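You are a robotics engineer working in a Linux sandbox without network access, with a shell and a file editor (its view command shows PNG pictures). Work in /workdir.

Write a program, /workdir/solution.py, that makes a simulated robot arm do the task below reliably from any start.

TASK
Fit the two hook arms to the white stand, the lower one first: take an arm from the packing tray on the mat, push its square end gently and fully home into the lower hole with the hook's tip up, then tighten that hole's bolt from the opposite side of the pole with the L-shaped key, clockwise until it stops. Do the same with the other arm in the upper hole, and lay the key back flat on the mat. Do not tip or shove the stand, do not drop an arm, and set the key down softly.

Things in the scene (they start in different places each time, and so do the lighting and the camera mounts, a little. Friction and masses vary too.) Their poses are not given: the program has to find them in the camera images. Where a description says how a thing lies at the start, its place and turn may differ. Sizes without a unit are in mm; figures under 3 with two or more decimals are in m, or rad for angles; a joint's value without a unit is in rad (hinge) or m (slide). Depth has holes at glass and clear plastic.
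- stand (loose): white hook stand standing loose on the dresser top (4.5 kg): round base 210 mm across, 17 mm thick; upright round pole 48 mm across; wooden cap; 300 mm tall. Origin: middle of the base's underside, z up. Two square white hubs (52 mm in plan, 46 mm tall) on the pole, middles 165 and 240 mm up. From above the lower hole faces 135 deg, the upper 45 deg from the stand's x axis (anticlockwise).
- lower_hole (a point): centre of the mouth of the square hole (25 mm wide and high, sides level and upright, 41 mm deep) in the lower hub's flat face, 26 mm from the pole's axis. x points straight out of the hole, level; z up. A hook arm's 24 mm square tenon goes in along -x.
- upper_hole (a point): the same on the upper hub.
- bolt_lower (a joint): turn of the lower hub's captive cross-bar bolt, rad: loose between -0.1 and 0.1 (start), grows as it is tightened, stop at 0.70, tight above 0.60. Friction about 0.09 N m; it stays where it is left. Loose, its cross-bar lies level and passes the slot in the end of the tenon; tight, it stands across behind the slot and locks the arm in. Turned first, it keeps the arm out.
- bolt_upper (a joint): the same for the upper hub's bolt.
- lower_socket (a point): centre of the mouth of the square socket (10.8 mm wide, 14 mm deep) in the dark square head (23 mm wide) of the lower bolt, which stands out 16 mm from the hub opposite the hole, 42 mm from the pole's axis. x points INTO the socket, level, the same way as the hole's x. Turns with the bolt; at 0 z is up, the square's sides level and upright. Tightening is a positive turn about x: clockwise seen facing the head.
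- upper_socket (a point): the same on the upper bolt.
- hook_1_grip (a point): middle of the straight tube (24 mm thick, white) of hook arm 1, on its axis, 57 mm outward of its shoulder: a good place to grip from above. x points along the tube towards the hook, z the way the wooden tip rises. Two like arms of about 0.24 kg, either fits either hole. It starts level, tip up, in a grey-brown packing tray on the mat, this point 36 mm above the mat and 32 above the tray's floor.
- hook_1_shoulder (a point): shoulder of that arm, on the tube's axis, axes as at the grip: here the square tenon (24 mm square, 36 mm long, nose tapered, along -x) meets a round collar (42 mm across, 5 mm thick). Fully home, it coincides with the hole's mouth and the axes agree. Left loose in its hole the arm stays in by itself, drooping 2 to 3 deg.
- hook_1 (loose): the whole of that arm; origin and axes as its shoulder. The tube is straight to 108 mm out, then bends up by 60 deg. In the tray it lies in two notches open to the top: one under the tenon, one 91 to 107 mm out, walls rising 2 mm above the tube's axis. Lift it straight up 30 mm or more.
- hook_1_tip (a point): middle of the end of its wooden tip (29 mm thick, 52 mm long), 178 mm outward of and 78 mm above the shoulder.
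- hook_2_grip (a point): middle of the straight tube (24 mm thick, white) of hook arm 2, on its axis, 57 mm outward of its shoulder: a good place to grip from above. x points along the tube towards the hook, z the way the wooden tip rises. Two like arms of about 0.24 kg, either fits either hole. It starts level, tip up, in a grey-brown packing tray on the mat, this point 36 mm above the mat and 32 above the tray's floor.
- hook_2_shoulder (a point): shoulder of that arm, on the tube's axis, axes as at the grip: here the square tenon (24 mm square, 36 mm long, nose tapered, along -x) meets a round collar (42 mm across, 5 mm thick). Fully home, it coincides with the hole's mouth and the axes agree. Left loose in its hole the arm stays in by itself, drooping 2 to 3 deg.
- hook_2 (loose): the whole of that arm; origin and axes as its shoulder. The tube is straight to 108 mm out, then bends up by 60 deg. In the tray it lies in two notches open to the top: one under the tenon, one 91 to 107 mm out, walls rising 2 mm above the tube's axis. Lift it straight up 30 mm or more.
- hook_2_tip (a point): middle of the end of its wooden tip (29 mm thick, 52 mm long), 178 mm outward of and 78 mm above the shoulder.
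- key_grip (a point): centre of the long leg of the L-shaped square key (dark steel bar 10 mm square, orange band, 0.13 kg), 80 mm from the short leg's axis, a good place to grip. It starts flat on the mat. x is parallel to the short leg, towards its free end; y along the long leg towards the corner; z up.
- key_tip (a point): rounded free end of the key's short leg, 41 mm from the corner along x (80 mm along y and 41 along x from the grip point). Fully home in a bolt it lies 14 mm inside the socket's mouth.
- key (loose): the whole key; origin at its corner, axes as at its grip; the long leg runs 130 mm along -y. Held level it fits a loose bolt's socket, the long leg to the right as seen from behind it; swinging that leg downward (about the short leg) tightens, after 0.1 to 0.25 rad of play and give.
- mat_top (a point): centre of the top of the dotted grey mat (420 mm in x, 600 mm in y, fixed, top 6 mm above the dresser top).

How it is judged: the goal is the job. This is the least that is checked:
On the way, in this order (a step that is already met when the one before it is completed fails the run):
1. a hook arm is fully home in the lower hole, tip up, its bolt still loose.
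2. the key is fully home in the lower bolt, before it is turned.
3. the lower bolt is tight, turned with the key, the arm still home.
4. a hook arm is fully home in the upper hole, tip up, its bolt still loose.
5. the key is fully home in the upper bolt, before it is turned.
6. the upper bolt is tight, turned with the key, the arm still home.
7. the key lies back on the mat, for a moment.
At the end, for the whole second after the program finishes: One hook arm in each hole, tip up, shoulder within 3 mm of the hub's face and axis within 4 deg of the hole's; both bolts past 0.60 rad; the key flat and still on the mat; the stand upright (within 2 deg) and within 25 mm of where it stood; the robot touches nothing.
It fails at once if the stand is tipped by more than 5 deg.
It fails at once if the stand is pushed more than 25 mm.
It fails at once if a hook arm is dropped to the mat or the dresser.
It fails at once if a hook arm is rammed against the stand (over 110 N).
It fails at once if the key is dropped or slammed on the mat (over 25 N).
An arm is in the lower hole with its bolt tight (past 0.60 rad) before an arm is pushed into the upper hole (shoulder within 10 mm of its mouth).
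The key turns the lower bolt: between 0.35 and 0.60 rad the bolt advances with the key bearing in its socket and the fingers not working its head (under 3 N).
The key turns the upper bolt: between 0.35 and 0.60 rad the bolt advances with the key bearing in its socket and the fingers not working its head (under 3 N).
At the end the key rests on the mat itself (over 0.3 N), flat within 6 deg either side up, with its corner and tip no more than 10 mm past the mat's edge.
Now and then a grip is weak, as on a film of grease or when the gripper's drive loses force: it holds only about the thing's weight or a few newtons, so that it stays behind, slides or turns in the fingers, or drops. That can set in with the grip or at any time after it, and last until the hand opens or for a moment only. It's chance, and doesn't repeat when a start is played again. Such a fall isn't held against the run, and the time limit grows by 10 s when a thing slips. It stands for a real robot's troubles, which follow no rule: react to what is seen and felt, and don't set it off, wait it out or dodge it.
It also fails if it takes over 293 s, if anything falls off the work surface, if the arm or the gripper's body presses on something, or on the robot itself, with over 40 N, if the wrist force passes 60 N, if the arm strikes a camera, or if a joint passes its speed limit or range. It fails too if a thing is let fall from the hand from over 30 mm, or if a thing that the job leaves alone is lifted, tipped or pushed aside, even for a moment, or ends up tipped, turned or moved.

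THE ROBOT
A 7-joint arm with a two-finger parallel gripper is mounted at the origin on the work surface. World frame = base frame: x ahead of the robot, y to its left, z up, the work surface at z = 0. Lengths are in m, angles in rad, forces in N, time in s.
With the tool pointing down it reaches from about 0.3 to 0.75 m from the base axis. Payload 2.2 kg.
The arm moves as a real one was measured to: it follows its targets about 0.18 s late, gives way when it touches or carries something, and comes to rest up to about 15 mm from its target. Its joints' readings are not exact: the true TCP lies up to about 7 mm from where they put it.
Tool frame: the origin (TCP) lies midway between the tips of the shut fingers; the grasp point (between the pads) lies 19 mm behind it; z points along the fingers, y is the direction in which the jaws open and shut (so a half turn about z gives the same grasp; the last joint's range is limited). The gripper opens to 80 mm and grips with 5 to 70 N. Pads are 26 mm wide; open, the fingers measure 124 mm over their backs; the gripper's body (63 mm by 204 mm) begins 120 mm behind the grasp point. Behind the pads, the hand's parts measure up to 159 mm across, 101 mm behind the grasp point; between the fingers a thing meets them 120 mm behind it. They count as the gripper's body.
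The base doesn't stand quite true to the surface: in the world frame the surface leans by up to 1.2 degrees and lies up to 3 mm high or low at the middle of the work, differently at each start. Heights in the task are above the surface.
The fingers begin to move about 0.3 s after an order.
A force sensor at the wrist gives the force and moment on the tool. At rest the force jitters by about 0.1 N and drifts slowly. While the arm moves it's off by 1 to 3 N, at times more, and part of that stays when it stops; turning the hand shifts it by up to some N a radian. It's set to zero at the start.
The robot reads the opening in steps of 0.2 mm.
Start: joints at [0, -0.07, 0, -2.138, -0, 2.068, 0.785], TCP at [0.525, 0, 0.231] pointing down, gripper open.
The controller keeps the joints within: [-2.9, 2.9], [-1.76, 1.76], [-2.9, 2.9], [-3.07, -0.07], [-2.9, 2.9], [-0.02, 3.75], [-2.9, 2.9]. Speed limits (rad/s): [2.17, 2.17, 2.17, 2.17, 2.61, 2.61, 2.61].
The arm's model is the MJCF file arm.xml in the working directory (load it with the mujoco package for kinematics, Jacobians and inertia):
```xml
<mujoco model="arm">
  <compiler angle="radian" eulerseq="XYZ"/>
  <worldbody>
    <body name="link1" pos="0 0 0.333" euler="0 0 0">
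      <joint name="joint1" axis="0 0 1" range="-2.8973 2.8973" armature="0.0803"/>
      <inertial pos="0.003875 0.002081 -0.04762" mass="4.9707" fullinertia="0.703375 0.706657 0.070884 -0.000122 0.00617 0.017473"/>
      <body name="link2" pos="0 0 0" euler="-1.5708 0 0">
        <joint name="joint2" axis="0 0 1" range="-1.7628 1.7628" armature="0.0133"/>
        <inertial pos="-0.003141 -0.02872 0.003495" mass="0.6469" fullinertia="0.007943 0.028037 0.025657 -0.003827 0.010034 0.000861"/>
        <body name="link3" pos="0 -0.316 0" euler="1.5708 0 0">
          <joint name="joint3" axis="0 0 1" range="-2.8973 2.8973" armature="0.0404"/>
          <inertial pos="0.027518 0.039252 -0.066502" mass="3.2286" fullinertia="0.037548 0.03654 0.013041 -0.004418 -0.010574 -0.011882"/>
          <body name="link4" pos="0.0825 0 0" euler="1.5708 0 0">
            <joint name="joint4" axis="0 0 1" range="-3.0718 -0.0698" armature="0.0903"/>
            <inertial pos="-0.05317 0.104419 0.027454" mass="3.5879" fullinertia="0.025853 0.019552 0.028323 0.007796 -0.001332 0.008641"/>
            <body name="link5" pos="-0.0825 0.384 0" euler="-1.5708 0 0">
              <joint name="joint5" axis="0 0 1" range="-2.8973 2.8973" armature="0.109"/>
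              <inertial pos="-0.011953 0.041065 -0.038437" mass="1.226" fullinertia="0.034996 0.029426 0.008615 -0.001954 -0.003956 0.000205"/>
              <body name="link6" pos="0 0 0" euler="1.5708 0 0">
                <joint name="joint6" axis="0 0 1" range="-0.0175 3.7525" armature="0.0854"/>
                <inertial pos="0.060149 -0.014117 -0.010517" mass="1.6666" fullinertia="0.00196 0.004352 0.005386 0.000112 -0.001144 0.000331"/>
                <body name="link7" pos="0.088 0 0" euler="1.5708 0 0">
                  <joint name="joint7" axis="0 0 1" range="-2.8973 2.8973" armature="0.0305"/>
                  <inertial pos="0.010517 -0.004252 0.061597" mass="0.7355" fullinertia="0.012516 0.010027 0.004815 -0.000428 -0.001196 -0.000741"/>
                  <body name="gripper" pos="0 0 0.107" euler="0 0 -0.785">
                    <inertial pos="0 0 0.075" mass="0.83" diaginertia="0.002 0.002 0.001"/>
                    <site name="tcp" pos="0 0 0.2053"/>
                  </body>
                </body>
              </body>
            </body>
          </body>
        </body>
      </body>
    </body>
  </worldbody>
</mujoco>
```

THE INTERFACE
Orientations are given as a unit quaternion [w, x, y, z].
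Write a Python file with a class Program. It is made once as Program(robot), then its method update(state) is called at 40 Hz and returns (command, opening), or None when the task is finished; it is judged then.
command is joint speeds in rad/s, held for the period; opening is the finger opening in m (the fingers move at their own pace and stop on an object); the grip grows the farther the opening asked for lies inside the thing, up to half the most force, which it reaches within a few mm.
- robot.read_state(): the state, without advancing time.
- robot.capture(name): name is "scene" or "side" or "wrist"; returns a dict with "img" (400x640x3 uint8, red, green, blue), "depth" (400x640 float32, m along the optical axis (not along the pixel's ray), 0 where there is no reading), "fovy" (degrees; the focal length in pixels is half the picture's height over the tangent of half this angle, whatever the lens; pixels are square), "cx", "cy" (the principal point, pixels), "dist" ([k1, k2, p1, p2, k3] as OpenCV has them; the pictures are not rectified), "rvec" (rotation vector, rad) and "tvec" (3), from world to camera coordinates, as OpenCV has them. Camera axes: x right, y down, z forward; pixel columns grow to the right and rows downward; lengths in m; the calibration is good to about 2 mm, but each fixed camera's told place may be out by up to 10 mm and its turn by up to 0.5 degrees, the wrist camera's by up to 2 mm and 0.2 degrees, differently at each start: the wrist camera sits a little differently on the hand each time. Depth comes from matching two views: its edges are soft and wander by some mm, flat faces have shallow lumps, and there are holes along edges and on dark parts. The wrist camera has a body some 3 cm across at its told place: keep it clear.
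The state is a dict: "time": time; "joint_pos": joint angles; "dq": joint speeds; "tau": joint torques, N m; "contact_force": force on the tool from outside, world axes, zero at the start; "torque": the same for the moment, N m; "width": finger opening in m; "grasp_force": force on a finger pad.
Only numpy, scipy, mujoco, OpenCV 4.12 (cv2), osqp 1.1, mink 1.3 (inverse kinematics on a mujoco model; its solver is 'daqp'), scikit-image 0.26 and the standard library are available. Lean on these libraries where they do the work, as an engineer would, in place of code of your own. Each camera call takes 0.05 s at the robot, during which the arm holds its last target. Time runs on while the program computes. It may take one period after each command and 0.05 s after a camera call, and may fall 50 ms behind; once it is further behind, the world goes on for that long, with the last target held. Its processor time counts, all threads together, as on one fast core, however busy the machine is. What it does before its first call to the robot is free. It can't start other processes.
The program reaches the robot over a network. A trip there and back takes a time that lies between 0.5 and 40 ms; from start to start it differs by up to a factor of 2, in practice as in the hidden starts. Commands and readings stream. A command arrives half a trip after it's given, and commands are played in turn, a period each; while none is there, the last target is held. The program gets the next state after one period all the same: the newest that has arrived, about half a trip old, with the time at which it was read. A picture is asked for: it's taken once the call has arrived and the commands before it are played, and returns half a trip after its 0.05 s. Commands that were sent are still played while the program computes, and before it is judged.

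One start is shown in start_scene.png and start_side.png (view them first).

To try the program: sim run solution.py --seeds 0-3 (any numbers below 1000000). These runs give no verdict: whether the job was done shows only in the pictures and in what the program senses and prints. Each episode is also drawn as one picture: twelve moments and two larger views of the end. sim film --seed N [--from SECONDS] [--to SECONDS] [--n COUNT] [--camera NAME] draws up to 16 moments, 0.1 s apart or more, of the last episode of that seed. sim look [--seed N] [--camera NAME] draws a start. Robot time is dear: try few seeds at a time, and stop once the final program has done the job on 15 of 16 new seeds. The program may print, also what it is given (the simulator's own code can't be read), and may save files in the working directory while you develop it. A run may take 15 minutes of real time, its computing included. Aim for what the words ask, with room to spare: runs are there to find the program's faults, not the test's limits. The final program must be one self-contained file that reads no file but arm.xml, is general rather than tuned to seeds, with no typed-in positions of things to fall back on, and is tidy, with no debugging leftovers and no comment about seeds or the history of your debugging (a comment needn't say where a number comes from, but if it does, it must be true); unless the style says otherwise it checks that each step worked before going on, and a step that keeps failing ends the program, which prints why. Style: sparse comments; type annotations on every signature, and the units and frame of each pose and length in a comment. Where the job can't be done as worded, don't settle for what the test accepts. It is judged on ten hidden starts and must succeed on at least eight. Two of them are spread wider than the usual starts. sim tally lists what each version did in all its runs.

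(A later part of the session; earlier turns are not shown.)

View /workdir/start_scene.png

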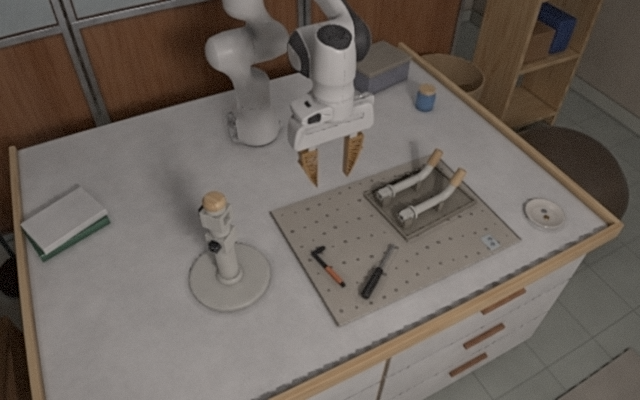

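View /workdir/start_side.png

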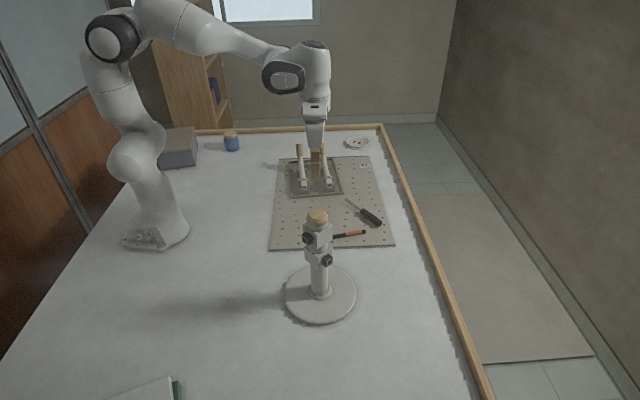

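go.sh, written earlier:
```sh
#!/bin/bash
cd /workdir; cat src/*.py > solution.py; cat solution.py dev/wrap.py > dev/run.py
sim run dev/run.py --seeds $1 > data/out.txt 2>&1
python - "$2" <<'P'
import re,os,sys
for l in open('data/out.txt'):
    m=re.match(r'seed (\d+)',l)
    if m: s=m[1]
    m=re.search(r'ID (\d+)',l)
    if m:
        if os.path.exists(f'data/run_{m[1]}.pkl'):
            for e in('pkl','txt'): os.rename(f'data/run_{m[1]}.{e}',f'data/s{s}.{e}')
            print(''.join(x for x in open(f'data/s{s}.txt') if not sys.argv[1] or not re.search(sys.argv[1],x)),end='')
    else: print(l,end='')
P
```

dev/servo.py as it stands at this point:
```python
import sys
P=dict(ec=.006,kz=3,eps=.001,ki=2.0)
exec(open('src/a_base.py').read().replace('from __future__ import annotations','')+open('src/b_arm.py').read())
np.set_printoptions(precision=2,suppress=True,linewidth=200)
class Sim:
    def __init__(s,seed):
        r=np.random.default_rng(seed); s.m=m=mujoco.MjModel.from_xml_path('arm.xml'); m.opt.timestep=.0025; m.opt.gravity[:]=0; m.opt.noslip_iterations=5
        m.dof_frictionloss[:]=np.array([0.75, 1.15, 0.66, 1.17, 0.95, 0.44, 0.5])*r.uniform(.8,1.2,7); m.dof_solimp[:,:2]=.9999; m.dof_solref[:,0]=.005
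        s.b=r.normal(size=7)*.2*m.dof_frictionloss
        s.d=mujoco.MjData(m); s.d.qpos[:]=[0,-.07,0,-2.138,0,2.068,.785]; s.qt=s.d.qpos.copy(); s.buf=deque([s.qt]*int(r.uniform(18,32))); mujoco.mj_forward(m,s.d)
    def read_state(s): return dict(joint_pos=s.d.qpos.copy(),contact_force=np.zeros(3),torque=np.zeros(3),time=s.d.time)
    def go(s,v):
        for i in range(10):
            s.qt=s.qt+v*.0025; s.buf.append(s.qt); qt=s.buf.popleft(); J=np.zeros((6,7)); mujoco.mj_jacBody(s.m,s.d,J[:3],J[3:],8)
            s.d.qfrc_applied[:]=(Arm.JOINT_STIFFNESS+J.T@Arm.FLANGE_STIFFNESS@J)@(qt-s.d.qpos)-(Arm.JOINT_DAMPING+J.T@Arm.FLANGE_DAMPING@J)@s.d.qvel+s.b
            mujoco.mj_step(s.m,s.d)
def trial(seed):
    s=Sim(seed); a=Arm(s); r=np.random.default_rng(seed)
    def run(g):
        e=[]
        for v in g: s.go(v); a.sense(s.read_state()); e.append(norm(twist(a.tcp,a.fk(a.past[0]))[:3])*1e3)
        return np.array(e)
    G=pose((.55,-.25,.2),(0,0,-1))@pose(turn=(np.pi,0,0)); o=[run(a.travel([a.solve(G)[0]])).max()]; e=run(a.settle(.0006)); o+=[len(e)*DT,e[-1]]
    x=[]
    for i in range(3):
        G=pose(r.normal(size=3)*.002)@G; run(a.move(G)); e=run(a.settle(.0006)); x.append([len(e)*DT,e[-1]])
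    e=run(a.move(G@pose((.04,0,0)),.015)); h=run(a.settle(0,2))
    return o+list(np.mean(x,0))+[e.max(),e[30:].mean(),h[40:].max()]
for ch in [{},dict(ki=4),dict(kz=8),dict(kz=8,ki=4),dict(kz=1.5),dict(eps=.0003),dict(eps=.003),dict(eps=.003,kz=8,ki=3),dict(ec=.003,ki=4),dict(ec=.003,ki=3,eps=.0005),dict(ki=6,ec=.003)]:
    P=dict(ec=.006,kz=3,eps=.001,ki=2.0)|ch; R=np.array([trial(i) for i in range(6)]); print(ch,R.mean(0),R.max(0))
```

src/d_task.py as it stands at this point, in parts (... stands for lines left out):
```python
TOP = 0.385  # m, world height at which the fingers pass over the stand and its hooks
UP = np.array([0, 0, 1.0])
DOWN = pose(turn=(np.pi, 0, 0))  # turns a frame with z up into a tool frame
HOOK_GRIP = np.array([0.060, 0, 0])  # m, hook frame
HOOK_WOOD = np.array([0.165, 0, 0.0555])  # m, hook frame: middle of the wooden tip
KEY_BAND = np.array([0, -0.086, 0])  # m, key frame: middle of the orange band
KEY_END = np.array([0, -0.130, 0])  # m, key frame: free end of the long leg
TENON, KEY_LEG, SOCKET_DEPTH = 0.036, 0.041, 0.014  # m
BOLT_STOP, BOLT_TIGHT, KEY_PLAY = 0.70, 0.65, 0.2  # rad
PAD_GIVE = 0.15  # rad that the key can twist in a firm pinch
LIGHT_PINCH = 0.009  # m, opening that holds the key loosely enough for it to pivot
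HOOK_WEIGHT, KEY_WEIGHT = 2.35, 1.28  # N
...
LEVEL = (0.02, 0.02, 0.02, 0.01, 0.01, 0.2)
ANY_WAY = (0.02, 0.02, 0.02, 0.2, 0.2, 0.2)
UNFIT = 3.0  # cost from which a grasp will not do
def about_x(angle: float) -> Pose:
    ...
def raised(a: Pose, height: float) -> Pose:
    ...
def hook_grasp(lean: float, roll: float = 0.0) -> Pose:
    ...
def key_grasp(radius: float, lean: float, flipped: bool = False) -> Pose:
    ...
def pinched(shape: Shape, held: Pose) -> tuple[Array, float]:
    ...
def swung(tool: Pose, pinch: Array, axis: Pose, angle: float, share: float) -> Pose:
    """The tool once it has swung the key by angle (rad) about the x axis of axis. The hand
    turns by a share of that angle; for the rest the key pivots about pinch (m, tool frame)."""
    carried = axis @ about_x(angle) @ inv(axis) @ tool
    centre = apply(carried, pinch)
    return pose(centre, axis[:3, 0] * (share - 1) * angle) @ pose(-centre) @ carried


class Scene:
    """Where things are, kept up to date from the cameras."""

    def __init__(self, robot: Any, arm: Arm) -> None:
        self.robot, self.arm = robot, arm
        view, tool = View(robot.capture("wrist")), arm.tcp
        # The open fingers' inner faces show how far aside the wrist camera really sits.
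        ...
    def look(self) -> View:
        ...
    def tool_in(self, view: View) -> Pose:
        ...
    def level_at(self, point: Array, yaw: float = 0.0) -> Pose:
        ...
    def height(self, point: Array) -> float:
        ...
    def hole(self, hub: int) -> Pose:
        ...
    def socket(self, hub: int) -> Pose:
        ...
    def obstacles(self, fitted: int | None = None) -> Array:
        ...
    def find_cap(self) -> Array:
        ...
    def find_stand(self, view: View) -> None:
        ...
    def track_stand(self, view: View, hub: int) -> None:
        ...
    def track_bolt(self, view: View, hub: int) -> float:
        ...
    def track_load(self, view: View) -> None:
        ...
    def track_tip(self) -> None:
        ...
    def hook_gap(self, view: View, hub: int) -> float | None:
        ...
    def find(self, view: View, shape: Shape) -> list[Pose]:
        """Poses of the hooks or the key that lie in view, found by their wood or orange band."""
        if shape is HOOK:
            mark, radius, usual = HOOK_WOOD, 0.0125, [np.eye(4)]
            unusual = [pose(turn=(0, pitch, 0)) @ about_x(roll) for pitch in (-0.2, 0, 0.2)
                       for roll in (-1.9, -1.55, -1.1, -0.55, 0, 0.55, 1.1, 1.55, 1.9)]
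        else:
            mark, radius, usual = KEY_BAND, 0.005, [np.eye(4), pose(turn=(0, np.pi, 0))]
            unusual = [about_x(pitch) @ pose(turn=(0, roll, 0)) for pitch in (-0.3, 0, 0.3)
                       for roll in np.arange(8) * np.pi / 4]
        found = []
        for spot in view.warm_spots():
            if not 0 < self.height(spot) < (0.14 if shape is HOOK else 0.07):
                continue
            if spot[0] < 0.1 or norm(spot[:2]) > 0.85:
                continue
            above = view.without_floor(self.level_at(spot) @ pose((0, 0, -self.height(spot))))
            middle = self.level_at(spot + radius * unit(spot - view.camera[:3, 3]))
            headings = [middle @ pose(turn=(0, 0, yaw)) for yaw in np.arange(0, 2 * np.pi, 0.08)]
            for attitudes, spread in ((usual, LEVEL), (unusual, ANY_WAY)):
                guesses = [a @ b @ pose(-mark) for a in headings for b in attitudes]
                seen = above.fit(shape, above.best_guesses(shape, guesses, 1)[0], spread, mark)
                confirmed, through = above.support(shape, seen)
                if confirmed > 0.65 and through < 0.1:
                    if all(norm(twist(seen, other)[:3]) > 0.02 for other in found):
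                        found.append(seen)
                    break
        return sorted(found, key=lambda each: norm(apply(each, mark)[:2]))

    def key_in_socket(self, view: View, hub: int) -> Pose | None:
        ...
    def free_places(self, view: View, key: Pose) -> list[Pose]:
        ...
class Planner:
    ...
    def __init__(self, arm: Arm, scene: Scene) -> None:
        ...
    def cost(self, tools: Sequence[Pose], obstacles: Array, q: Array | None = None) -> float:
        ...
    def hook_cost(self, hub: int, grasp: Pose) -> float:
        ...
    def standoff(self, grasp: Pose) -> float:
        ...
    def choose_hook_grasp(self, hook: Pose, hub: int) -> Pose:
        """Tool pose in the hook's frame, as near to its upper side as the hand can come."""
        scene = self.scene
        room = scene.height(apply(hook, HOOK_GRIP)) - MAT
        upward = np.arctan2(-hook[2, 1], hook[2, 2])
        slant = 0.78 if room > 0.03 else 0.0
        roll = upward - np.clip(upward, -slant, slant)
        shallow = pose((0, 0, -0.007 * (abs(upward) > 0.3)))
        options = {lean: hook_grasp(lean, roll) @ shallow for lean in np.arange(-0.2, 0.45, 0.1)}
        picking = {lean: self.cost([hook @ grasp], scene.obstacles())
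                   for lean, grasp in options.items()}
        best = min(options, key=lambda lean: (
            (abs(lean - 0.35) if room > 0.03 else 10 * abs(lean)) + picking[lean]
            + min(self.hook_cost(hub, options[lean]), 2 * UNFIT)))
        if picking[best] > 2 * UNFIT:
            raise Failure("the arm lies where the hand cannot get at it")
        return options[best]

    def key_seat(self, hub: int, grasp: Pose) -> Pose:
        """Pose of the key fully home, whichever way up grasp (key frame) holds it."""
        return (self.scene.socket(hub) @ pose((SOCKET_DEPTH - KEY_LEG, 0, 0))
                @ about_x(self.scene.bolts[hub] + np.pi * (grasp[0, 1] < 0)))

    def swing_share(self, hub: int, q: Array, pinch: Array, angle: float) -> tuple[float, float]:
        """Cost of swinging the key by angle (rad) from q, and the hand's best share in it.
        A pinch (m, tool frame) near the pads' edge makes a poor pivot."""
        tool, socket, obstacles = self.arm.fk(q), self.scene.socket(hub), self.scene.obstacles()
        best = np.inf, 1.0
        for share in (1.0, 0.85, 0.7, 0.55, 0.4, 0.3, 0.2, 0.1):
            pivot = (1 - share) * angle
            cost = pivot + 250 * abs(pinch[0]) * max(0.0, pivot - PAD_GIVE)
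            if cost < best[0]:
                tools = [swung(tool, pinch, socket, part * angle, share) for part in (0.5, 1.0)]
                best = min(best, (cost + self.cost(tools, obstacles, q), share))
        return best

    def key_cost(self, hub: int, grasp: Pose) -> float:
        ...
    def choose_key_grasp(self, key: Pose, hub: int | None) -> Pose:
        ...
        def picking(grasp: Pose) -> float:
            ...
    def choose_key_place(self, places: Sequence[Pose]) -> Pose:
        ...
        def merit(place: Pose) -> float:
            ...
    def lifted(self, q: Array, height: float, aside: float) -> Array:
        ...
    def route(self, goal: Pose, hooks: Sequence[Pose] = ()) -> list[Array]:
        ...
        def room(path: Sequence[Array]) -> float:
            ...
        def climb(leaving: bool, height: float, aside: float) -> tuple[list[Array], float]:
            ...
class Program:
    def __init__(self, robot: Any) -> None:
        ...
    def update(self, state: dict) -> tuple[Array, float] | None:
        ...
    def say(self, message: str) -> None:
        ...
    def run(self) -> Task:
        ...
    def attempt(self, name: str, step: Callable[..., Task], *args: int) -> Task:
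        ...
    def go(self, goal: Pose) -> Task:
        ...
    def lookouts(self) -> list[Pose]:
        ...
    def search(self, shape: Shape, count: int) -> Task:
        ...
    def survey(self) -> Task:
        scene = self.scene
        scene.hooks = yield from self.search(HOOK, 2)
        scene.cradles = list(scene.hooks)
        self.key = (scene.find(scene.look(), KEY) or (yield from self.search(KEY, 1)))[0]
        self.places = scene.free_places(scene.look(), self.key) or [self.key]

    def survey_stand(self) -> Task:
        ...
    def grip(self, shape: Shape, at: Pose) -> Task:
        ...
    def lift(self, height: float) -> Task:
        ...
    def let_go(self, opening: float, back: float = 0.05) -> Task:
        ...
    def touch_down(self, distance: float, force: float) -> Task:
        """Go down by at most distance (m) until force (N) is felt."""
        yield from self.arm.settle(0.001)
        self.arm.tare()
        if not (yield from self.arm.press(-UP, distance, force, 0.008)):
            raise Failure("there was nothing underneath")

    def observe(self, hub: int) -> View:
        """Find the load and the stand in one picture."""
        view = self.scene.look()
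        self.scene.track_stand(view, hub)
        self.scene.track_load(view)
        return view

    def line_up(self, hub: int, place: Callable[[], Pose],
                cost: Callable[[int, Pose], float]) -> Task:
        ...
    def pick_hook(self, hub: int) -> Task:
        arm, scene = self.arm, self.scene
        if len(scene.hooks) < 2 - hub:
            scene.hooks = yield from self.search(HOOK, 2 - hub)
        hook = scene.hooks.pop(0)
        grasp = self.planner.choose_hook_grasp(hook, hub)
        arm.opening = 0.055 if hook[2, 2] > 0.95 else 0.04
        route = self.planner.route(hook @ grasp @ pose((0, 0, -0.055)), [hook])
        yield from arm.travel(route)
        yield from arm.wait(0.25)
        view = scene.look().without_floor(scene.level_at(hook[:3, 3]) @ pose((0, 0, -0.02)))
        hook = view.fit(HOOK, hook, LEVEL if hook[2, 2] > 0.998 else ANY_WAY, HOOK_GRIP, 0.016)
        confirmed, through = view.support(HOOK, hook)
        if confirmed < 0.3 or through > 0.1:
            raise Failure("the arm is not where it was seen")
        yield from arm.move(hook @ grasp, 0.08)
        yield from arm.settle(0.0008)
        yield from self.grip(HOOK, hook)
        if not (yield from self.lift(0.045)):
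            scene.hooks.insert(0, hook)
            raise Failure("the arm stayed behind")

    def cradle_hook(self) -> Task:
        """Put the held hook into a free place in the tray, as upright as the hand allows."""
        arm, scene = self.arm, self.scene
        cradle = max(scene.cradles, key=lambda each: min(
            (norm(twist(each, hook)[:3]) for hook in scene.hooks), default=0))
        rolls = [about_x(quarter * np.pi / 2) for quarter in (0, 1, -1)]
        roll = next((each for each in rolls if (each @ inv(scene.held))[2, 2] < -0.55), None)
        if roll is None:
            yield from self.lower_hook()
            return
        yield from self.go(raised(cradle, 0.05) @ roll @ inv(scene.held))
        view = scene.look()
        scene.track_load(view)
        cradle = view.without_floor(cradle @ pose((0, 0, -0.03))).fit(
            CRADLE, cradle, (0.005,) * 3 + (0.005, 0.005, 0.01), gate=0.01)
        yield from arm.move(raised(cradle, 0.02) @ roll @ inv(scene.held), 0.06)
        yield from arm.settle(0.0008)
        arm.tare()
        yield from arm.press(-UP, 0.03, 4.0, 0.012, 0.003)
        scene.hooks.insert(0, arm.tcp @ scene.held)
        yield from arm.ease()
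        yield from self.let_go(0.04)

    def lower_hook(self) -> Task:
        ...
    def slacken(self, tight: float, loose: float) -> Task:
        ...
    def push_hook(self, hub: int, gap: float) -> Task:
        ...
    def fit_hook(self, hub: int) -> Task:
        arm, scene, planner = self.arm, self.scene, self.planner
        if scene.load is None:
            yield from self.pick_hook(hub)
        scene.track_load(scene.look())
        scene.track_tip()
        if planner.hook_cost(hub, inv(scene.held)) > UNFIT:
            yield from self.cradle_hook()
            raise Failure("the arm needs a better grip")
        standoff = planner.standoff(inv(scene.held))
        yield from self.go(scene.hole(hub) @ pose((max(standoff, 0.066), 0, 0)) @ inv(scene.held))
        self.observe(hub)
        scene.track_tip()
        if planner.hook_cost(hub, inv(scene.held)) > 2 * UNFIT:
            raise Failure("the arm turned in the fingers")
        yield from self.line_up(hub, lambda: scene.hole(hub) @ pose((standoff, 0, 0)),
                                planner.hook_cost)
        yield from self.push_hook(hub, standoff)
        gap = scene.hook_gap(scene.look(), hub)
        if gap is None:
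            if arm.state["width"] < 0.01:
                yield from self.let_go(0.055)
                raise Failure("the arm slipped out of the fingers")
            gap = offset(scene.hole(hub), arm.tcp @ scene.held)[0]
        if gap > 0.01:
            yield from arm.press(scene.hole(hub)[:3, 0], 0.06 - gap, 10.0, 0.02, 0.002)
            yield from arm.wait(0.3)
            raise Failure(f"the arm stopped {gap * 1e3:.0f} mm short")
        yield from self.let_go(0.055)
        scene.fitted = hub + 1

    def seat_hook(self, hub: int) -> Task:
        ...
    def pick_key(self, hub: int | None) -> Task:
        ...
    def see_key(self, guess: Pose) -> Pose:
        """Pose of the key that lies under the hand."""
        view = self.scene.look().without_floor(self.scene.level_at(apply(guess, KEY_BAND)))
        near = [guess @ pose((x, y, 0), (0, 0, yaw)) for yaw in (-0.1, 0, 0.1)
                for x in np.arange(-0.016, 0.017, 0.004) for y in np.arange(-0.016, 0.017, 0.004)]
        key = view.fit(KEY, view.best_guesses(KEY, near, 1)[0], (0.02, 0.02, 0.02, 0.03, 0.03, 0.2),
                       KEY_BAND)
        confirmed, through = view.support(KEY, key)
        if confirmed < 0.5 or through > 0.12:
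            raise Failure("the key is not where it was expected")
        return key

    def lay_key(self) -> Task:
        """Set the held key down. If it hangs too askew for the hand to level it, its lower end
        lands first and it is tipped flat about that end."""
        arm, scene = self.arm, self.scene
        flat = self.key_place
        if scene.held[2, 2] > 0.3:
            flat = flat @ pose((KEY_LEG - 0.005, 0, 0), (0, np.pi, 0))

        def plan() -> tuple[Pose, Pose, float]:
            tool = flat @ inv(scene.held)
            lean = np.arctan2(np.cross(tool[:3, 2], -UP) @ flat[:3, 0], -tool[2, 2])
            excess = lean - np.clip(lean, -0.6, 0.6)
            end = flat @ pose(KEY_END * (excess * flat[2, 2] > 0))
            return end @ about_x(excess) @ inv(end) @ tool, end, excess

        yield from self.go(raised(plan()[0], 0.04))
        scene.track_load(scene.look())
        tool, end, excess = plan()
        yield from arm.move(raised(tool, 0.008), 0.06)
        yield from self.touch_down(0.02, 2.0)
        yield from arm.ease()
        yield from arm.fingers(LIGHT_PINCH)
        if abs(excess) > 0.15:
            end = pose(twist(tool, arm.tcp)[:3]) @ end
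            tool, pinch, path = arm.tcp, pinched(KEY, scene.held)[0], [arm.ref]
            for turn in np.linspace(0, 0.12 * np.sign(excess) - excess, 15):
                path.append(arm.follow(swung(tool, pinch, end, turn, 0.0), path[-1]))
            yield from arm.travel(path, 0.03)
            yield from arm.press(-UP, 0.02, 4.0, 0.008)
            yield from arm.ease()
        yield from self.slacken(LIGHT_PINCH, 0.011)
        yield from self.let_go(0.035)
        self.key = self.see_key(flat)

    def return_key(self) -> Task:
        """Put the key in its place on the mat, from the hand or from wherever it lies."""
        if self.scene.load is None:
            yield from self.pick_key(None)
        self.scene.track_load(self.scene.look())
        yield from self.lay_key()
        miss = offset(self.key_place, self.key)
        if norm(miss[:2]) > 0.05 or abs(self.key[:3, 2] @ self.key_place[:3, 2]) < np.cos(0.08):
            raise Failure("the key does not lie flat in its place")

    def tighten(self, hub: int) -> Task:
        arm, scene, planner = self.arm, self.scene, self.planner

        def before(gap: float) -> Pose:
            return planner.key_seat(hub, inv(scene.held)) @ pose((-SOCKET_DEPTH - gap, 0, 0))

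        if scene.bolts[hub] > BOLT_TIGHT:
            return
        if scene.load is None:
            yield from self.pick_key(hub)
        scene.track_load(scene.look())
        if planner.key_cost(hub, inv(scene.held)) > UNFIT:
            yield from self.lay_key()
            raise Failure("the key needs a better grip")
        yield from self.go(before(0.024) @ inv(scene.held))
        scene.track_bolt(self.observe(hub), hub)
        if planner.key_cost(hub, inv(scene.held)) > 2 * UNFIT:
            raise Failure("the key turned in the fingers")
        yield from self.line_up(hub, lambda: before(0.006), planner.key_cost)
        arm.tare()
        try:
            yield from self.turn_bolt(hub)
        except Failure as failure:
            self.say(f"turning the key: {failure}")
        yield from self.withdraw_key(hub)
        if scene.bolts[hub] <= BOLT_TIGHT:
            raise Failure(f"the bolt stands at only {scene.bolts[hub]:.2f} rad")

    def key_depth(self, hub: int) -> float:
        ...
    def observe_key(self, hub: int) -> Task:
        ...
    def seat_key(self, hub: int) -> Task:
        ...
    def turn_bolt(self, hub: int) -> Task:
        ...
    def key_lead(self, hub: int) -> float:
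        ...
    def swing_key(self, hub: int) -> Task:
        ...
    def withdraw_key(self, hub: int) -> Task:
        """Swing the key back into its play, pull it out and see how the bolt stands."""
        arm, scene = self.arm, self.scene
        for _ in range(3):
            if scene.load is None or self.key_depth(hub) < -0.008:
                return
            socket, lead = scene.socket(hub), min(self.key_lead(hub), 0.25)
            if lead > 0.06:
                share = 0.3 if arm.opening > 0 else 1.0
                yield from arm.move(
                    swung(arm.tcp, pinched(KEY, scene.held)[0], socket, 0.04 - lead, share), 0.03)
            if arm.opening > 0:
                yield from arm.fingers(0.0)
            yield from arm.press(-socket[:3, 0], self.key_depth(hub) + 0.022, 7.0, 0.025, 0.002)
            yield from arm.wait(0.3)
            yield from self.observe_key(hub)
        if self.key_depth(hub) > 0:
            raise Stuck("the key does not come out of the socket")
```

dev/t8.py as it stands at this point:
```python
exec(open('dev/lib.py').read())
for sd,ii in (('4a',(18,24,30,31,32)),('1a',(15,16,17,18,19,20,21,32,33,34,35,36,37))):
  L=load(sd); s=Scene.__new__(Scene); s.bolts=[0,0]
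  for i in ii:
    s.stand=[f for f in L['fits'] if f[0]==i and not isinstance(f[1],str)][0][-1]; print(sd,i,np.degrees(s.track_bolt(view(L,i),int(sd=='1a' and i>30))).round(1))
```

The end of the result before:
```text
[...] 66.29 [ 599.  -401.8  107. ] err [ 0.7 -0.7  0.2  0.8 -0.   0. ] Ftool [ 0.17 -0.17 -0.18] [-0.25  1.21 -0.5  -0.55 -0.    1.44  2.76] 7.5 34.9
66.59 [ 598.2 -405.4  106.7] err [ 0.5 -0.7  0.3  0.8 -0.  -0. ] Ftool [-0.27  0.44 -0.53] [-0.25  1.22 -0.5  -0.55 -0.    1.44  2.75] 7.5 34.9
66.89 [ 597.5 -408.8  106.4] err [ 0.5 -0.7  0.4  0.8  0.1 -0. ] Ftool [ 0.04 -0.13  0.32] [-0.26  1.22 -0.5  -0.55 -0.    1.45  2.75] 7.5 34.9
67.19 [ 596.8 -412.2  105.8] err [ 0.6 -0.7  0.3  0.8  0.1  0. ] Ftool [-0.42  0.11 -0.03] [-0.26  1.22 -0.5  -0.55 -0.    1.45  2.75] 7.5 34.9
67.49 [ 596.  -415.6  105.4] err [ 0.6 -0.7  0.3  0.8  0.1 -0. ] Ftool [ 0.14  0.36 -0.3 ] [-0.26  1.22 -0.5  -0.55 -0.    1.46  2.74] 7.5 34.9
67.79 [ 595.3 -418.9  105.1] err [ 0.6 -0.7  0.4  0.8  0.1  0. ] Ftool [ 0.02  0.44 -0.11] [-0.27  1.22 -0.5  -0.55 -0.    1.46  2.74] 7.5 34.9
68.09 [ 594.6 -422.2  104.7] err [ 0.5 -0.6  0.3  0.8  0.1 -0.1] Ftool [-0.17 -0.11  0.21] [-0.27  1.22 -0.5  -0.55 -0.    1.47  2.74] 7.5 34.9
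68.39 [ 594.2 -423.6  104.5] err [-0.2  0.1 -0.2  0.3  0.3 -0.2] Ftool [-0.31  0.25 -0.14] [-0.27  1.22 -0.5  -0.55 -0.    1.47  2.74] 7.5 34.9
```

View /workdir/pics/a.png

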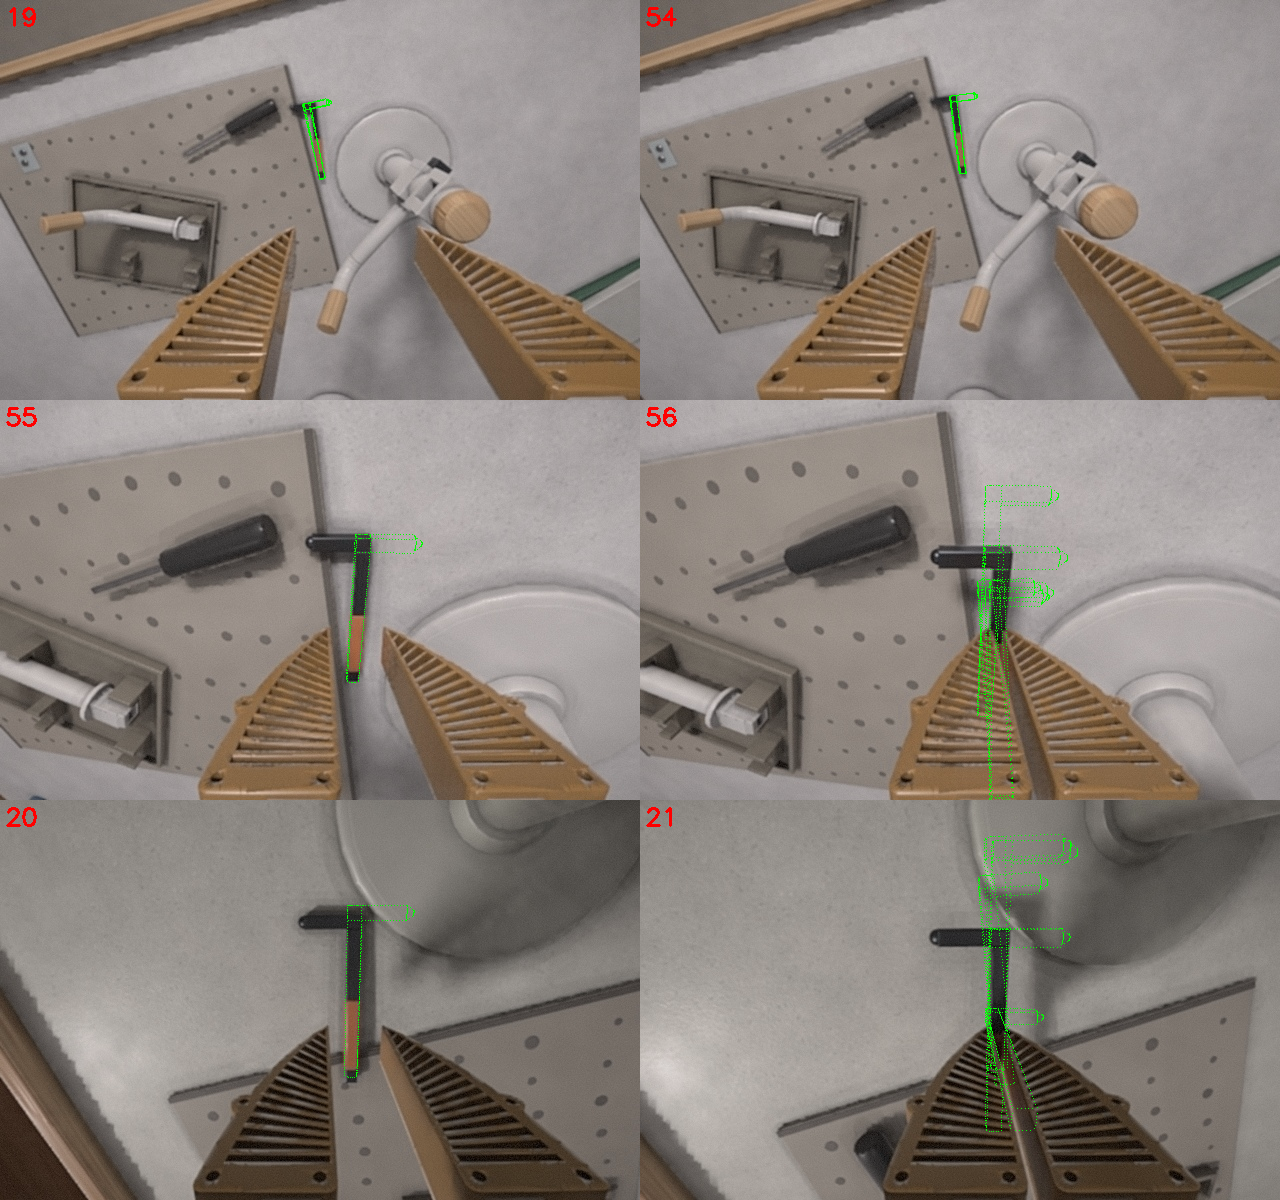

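```bash
cd /workdir; python - <<'E'
exec(open('dev/rep.py').read())
V,A,T='src/c_vision.py','src/b_arm.py','src/d_task.py'
rep(T,'''class Scene:''','''def fit_lying_key(view: View, guess: Pose, spread: Vector) -> Pose:
    """Fit the key either side up, and keep the side whose short leg looks darker."""
    def brightness(key: Pose) -> float:
        leg = apply(key, np.outer(np.linspace(0.012, 0.032, 9), (1, 0, 0)))
        return view.sample(view.shade, view.project(leg)[0], 1).mean()

    key = view.fit(KEY, guess, spread, KEY_BAND)
    return view.fit(KEY, min((key, key @ OVER), key=brightness), spread, KEY_BAND, 0.008)


class Scene:''','HOOK_GRIP = ','OVER = pose(turn=(0, np.pi, 0))  # turns the key over about its long leg\nHOOK_GRIP = ',
'[np.eye(4), pose(turn=(0, np.pi, 0))]','[np.eye(4), OVER]','pose((KEY_LEG - 0.005, 0, 0), (0, np.pi, 0))','pose((KEY_LEG - 0.005, 0, 0)) @ OVER',
'''                seen = above.fit(shape, above.best_guesses(shape, guesses, 1)[0], spread, mark)
''','''                guess = above.best_guesses(shape, guesses, 1)[0]
                seen = (above.fit(HOOK, guess, spread, mark) if shape is HOOK
                        else fit_lying_key(above, guess, spread))
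''','if confirmed > 0.65 and through < 0.1:','if confirmed > 0.55 and through < 0.1:',
'''        key = view.fit(KEY, view.best_guesses(KEY, near, 1)[0], (0.02, 0.02, 0.02, 0.03, 0.03, 0.2),
                       KEY_BAND)
''','''        key = fit_lying_key(view, view.best_guesses(KEY, near, 1)[0],
                            (0.02, 0.02, 0.02, 0.03, 0.03, 0.2))
''',
'''            above = view.without_floor(self.level_at(spot) @ pose((0, 0, -self.height(spot))))
''','''            above = view.without_floor(self.level_at(spot - UP * self.height(spot)))
''',
'''                best = min(best, (cost + self.cost''','''                tools.append(pose(-0.02 * socket[:3, 0])
                             @ swung(tool, pinch, socket, angle - 0.08, share))
                best = min(best, (cost + self.cost''','self.key_depth(hub) + 0.022','self.key_depth(hub) + 0.016','self.key_depth(hub) < -0.008','self.key_depth(hub) < -0.005',
'''        route = self.planner.route(hook @ grasp @ pose((0, 0, -0.055)), [hook])
        yield from arm.travel(route)
''','''        yield from arm.travel(self.planner.route(hook @ grasp @ HOVER, [hook]))
''','HOOK_GRIP = ','HOVER = pose((0, 0, -0.045))  # tool frame: from where the hand comes down on a hook\nHOOK_GRIP = ',
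'''        cradle = max(scene.cradles, key=lambda each: min(
            (norm(twist(each, hook)[:3]) for hook in scene.hooks), default=0))
        rolls = [about_x(quarter * np.pi / 2) for quarter in (0, 1, -1)]
        roll = next((each for each in rolls if (each @ inv(scene.held))[2, 2] < -0.55), None)
''','''        cradle = max(scene.cradles, key=lambda each: min(
            (norm(twist(each, hook)[:3]) for hook in scene.hooks), default=0))
        rolls = map(about_x, (0, 0.15, -0.15, 0.3, -0.3, np.pi / 2, -np.pi / 2))
        roll = next((each for each in rolls if (each @ inv(scene.held))[2, 2] < -0.58), None)
''',
'''            yield from self.pick_hook(hub)
        scene.track_load(scene.look())
        scene.track_tip()
        if planner''','''            yield from self.pick_hook(hub)
        seen = self.see_load()
        scene.track_tip()
        if not seen or planner''',
'''            yield from self.pick_key(hub)
        scene.track_load(scene.look())
        if planner''','''            yield from self.pick_key(hub)
        if not self.see_load() or planner''','''        self.scene.track_load(self.scene.look())
        yield from self.lay_key()''','''        self.see_load()
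        yield from self.lay_key()''','''        scene.track_load(scene.look())
        tool, end, excess''','''        self.see_load()
        tool, end, excess''','''        view = scene.look()
        scene.track_load(view)
        cradle = view.without''','''        self.see_load()
        cradle = scene.look().without''','''    def observe(self''','''    def see_load(self) -> bool:
        """Look how the load lies in the fingers; False if it is felt but cannot be made out."""
        try:
            self.scene.track_load(self.scene.look())
        except Failure:
            if self.scene.load is None:
                raise
            return False
        return True

    def observe(self''')
cut(T,'''        scene = self.scene
        room = scene.height''','    def key_seat(','''        obstacles = self.scene.obstacles()
        raised_up = self.scene.height(apply(hook, HOOK_GRIP)) > MAT + 0.028
        upward = np.arctan2(-hook[2, 1], hook[2, 2])
        rolls = {upward - np.clip(upward, -slant, slant)
                 for slant in ((0.85, 0.7, 0.55, 0.3, 0.0) if raised_up else (0.0,))}
        best, least = None, np.inf
        for roll in rolls:
            for lean in np.arange(-0.3, 0.45, 0.1):
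                grasp = hook_grasp(lean, roll) @ pose((0, 0, -0.007 * (abs(upward) > 0.3)))
                picking = self.cost([hook @ grasp @ HOVER, hook @ grasp], obstacles)
                if picking < 2 * UNFIT:
                    cost = (picking + min(self.hook_cost(hub, grasp), UNFIT) + 5 * abs(roll)
                            + (abs(lean - 0.33) if raised_up else 5 * abs(lean)))
                    if cost < least:
                        best, least = grasp, cost
        if best is None:
            raise Failure("the arm lies where the hand cannot get at it")
        return best

''')
rep(T,'min(self.hook_cost(hub, grasp), UNFIT)','min(self.hook_cost(hub, grasp), 2 * UNFIT)')
E
cat > dev/t14.py <<'E'
exec(open('dev/lib.py').read())
for sd,ii in((2,range(19,26)),(8,[19]),(9,[])):
    L=load(sd); a,s,p,key,pl=mkscene(L); s.fitted=1; s.hooks=s.hooks[1:]
    for i in ii:
        k=s.find(view(L,i),KEY); print(sd,i,[fmt(x) for x in k])
        if k: kk=k[0]
    if ii: g=p.choose_key_grasp(kk,0); print(g[:3,2],g[1,3],p.key_cost(0,g))
    for h in(0,1):
        s.fitted=h+1; g=p.choose_key_grasp(key@OVER,h); print('flipped',h,g[:3,2],g[1,3],p.key_cost(h,g))
s.fitted=1; s.hooks=[]; h=s.find(view(L,39),HOOK)[0]; t=time.time(); g=p.choose_hook_grasp(h,1); print(g[:3,2],p.hook_cost(1,g),a.solve(h@g@HOVER),time.time()-t)
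E
python dev/t14.py
```

```text
2 19 []
2 20 []
2 21 []
2 22 []
2 23 []
2 24 []
2 25 []
Traceback (most recent call last):
  File "/workdir/dev/t14.py", line 7, in <module>
    if ii: g=p.choose_key_grasp(kk,0); print(g[:3,2],g[1,3],p.key_cost(0,g))
                                ^^
NameError: name 'kk' is not defined. Did you mean: 'k'?
```

```bash
cd /workdir && wc -l src/*.py && cat src/a_base.py src/b_arm.py
```

```bash
cd /workdir && cat src/c_vision.py
```

```bash
cd /workdir && head -c 29000 src/d_task.py
```

```bash
cd /workdir && tail -c +29001 src/d_task.py
```

```bash
cd /workdir && cat dev/go.sh dev/t14.py dev/lib.py dev/wrap.py dev/mkf.py dev/rep.py dev/show.py; sim tally | tail -30
```

```text
   76 src/a_base.py
  230 src/b_arm.py
  323 src/c_vision.py
  927 src/d_task.py
 1556 total
"""Fit two hook arms to the stand and tighten their bolts with the L-shaped key.

Units are m, rad, s and N throughout. A Pose is a 4x4 transform, given in the world frame
unless its comment names another. A twist or a wrench is [linear, angular].
"""
from __future__ import annotations

from collections import deque
from collections.abc import Callable, Generator, Sequence
from copy import copy
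from dataclasses import dataclass
from functools import cache
from typing import Any

import cv2
import mujoco
import numpy as np
from scipy import ndimage
from scipy.optimize import least_squares, lsq_linear
from scipy.spatial import cKDTree
from scipy.spatial.transform import Rotation

cv2.setNumThreads(1)

Array = np.ndarray
Pose = np.ndarray
Vector = Sequence[float] | np.ndarray
Task = Generator[Array, None, Any]  # yields one joint speed command (rad/s) per period

DT = 0.025  # s
MAT = 0.006  # m, top of the mat above the dresser top


class Failure(Exception):
    """A step did not work; the message says why."""


class Stuck(Exception):
    """A step did not work, and trying again could do harm."""


def pose(shift: Vector = (0, 0, 0), turn: Vector = (0, 0, 0)) -> Pose:
    """Pose from a position (m) and a rotation vector (rad), both in its parent frame."""
    out = np.eye(4)
    out[:3, :3] = cv2.Rodrigues(np.array(turn, float))[0]
    out[:3, 3] = shift
    return out


def inv(a: Pose) -> Pose:
    return np.linalg.inv(a)


def apply(a: Pose, points: Vector) -> Array:
    """Points (m) from the frame of a into its parent frame."""
    return np.asarray(points) @ a[:3, :3].T + a[:3, 3]


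def twist(a: Pose, b: Pose) -> Array:
    """Shift (m) and turn (rad) that take a to b, in the axes of their parent frame."""
    return np.r_[b[:3, 3] - a[:3, 3], Rotation.from_matrix(b[:3, :3] @ a[:3, :3].T).as_rotvec()]


def offset(a: Pose, b: Pose) -> Array:
    """Shift (m) and turn (rad) that take a to b, in the axes of a."""
    return twist(np.eye(4), inv(a) @ b)


def norm(v: Array) -> Any:
    return np.sqrt((v * v).sum(-1))


def unit(v: Array) -> Array:
    return v / np.maximum(norm(v), 1e-12)[..., None]


class Arm:
    """Kinematics, and a servo that makes the soft, sticky arm follow a joint reference."""

    JOINT_STIFFNESS = np.diag([40.0, 30, 50, 25, 35, 25, 10])  # N m/rad
    JOINT_DAMPING = np.diag([4.0, 6, 5, 5, 3, 2, 1])  # N m s/rad
    FLANGE_STIFFNESS = np.diag([400.0] * 3 + [15.0] * 3)  # N/m, N m/rad
    FLANGE_DAMPING = np.diag([37.0] * 3 + [2.0] * 3)  # N s/m, N m s/rad
    FRICTION = 0.85 * np.array([0.75, 1.15, 0.66, 1.17, 0.95, 0.44, 0.5])  # N m
    FLANGE = (0, 0, -0.2053)  # m, tool frame
    # Boxes round the arm: body number, middle (m, that body's frame), half sizes (m).
    HULL = np.array([
        [4, -0.04, 0.035, 0.025, 0.1, 0.09, 0.085],  # elbow
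        [5, 0, 0.035, -0.11, 0.055, 0.09, 0.165],  # forearm
        [6, 0.04, 0.015, 0, 0.09, 0.065, 0.055],  # wrist
        [8, 0, 0, -0.03, 0.045, 0.045, 0.03],  # flange
        [8, 0.065, 0, -0.025, 0.023, 0.032, 0.02],
        [8, 0.082, -0.022, 0.02, 0.02, 0.02, 0.02],  # camera
        [8, 0, 0, 0.033, 0.032, 0.102, 0.033],  # gripper's body
        [8, 0, 0, 0.076, 0.022, 0.072, 0.01],  # finger mounts
        [8, 0, 0, 0.12, 0.013, 0.055, 0.035],  # fingers
        [8, 0, 0, 0.18, 0.013, 0.035, 0.025]])
    COMMAND_LIMIT = 2.0  # rad/s
    CRUISE = np.array([0.8, 0.8, 0.8, 0.9, 1.0, 1.0, 1.6])  # rad/s
    DELAY = 3  # periods from a command to its effect in the readings

    def __init__(self, robot: Any) -> None:
        self.model = mujoco.MjModel.from_xml_path("arm.xml")
        self.data = mujoco.MjData(self.model)
        self.low, self.high = self.model.jnt_range.T + np.array([[0.1], [-0.1]])
        self.high[3] = -0.55  # keeps the elbow short of full stretch
        self.state = robot.read_state()
        self.ref = np.array(self.state["joint_pos"], float)
        self.target = self.ref.copy()
        self.past = deque([self.ref] * self.DELAY, maxlen=self.DELAY)
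        self.readings: deque[Array] = deque([np.zeros(3)], maxlen=8)
        self.speed = np.zeros(7)
        self.slide = np.zeros(7)
        self.bias = self.free_bias = np.zeros(7)  # N m
        self.stiffness = self.JOINT_STIFFNESS
        self.zero = np.zeros(3)
        self.opening = 0.08  # m
        self.payload = 0.0  # N

    def sense(self, state: dict) -> None:
        self.state = state
        self.readings.append(np.array(state["contact_force"]))

    def fk(self, q: Array) -> Pose:
        self.data.qpos[:] = q
        mujoco.mj_kinematics(self.model, self.data)
        out = np.eye(4)
        out[:3, :3] = self.data.site_xmat[0].reshape(3, 3)
        out[:3, 3] = self.data.site_xpos[0]
        return out

    def jacobian(self, q: Array, point: Vector = (0, 0, 0)) -> Array:
        """World-axes Jacobian of a point (m, tool frame)."""
        at = apply(self.fk(q), point)
        mujoco.mj_comPos(self.model, self.data)
        jac = np.zeros((6, 7))
        mujoco.mj_jac(self.model, self.data, jac[:3], jac[3:], at, self.model.site_bodyid[0])
        return jac

    @property
    def tcp(self) -> Pose:
        return self.fk(self.state["joint_pos"])

    def tare(self) -> None:
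        self.zero = np.mean(self.readings, 0)

    @property
    def force(self) -> Array:
        """Outside force (N, world axes) since the last tare."""
        return np.mean(list(self.readings)[-3:], 0) - self.zero

    def clearance(self, path: Sequence[Array], obstacles: Array) -> float:
        """Least distance (m) from the arm to world points over a list of postures."""
        bodies, least = self.HULL[:, 0].astype(int), np.inf
        points = np.ascontiguousarray(obstacles.T)
        for q in path:
            self.fk(q)
            axes = self.data.xmat[bodies].reshape(-1, 3, 3).transpose(0, 2, 1)
            local = axes @ (points - self.data.xpos[bodies, :, None])
            beyond = abs(local - self.HULL[:, 1:4, None]) - self.HULL[:, 4:, None]
            outside = np.sqrt((np.maximum(beyond, 0) ** 2).sum(1).min())
            least = min(least, outside if outside > 0 else beyond.max(1).min())
        return least

    def solve(self, goal: Pose, seed: Array | None = None,
              lever: float = 0.3) -> tuple[Array, float]:
        """Joints for a tool pose and the miss (m); a turn's miss counts at lever (m)."""
        low, high = self.low + 0.03, self.high - 0.03
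        weight = 1e3 * np.array([1, 1, 1, lever, lever, lever])
        swivel = 0.3 * np.eye(7)[2]
        seeds = [seed]
        if seed is None:
            bearing = np.arctan2(goal[1, 3], goal[0, 3])
            wrist = np.pi / 4 + bearing - np.arctan2(goal[1, 0], goal[0, 0])
            seeds = [np.array([bearing, 0.3, 0, -1.8, 0, 2.1, w])
                     for w in wrist + 2 * np.pi * np.arange(-1, 2) if abs(w) < 3.7]
        fits = [least_squares(lambda q: np.r_[weight * twist(goal, self.fk(q)), swivel @ q],
                              np.clip(start, low + 0.01, high - 0.01),
                              lambda q: np.vstack([weight[:, None] * self.jacobian(q), swivel]),
                              bounds=(low, high), max_nfev=150) for start in seeds]
        best = min(fits, key=lambda fit: fit.cost)
        return best.x, norm(best.fun[:6]) / 1e3

    def follow(self, goal: Pose, q: Array, damping: float = 0.01) -> Array:
        """One damped step from q towards a nearby tool pose, within the joint ranges."""
        rows = np.vstack([self.jacobian(q), damping * np.eye(7)])
        want = np.r_[twist(self.fk(q), goal), np.zeros(7)]
        return q + lsq_linear(rows, want, (self.low - q, self.high - q), method="bvls").x

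    def step(self, ref: Array, relax: bool = False) -> Array:
        """The command that tracks ref; relax lets the joints stick where they are."""
        q = np.asarray(self.state["joint_pos"])
        jac = self.jacobian(q, self.FLANGE)
        stiffness = self.stiffness = self.JOINT_STIFFNESS + jac.T @ self.FLANGE_STIFFNESS @ jac
        damping = self.JOINT_DAMPING + jac.T @ self.FLANGE_DAMPING @ jac
        speed = (ref - self.ref) / DT
        change = 0.5 * (speed - self.speed)
        inertial = np.zeros(7)
        mujoco.mj_fwdPosition(self.model, self.data)
        mujoco.mj_mulM(self.model, self.data, inertial, change / DT)
        error = np.clip(self.past[0] - q, -0.006, 0.006)
        if relax:
            self.slide *= 0.6
        else:
            self.slide = np.clip(self.slide + (speed + 5 * error) * DT / 6e-4, -1, 1)
            self.bias = np.clip(self.bias + 2.5 * DT * stiffness @ error, -9, 9)
        torque = (inertial + damping @ speed + self.FRICTION * self.slide + self.bias
                  + self.payload * self.jacobian(q)[2])
        wanted = np.clip(ref + np.linalg.solve(stiffness, torque), *self.model.jnt_range.T)
        command = (wanted - self.target) / DT
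        command /= max(1.0, np.abs(command).max() / self.COMMAND_LIMIT)
        self.target = self.target + command * DT
        self.ref, self.speed = ref, self.speed + change
        self.past.append(ref)
        return command

    def wait(self, seconds: float) -> Task:
        for _ in range(round(seconds / DT)):
            yield self.step(self.ref, relax=True)

    def settle(self, tolerance: float, seconds: float = 1.5) -> Task:
        """Servo until the tool is within tolerance (m) of its reference, then come to rest."""
        for tick in range(round(seconds / DT)):
            miss = twist(self.tcp, self.fk(self.ref))
            if tick > self.DELAY and max(norm(miss[:3]), 0.15 * norm(miss[3:])) < tolerance:
                break
            yield self.step(self.ref)
        yield from self.wait(0.25)

    def line(self, start: Array, stop: Array) -> list[Array]:
        """The postures after start that take the tool straight to the posture stop."""
        a, b = self.fk(start)[:3, 3], self.fk(stop)[:3, 3]
        count = 2 + int(max(norm(b - a) / 0.02, np.abs(stop - start).max() / 0.12))
        path = []
        for u in np.arange(1, count + 1) / count:
            q = start + u * (stop - start)
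            goal = self.fk(q)
            goal[:3, 3] = a + u * (b - a)
            path.append(self.follow(goal, self.follow(goal, q, 0.04), 0.04))
        return path

    def travel(self, path: Sequence[Array], speed: float = 0.3) -> Task:
        """Run through closely spaced postures at up to speed (m/s), the corners rounded."""
        path = np.array([self.ref, *path])
        lengths = norm(np.diff([self.fk(q)[:3, 3] for q in path], axis=0))
        turning = (abs(np.diff(path, axis=0)) / self.CRUISE).max(1)
        times = np.r_[0, np.cumsum(np.maximum(lengths / speed, turning) + 1e-5)]
        window = np.hanning(int(np.clip(14 + 20 * times[-1], 14, 30)))
        clock = np.arange(-len(window) + 2, times[-1] / DT + len(window) - 1) * DT
        track = [np.convolve(np.interp(clock, times, joint), window / window.sum(), "valid")
                 for joint in np.transpose(path)]
        self.free_bias = self.bias
        for ref in np.transpose(track):
            if norm(self.readings[-1]) > 18.0:
                yield from self.ease()
                raise Failure("the hand ran into something")
            yield self.step(ref)

    def move(self, goal: Pose, speed: float = 0.15) -> Task:
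        """Move straight to a nearby tool pose."""
        q = self.ref
        for _ in range(8):
            q = self.follow(goal, q)
        yield from self.travel(self.line(self.ref, q), speed)

    def press(self, direction: Array, distance: float, force: float, speed: float,
              give: float = 0.0) -> Task:
        """Push along a world direction until distance (m) is covered or force (N) holds the
        tool back, yielding sideways by give (m/s per N). Returns whether it was held back."""
        start, goal = self.tcp[:3, 3], self.fk(self.ref)
        self.free_bias = self.bias
        recent: deque[float] = deque(maxlen=12)
        for tick in range(round((distance / speed + 4) / DT)):
            resistance, covered = -self.force @ direction, (self.tcp[:3, 3] - start) @ direction
            if covered > distance:
                return False
            if resistance < 0.7 * force:
                recent.clear()
            recent.append(covered)
            if len(recent) == recent.maxlen and np.ptp(recent) < 4e-4:
                break
            forward = speed * min(1.0, tick / 8) * np.clip(1.5 * (1 - resistance / force), -1, 1)
            across = self.force + resistance * direction
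            sideways = unit(across) * np.clip(give * (norm(across) - 1.0), 0, 0.008)
            goal = pose((forward * direction + sideways) * DT) @ goal
            yield self.step(self.follow(goal, self.ref))
        return True

    def ease(self) -> Task:
        """Stay where the contact has stopped the tool, without pushing on."""
        self.ref = np.clip(self.state["joint_pos"], self.low, self.high)
        self.past.extend([self.ref] * self.DELAY)
        self.bias = (self.bias + 2 * self.free_bias) / 3
        yield from self.wait(0.35)

    def fingers(self, opening: float) -> Task:
        """Ask for an opening (m) and wait until the fingers have stopped."""
        self.opening = opening
        yield from self.wait(0.45)
        for _ in range(20):
            width = self.state["width"]
            yield from self.wait(0.1)
            if abs(self.state["width"] - width) < 0.0003:
                break
```

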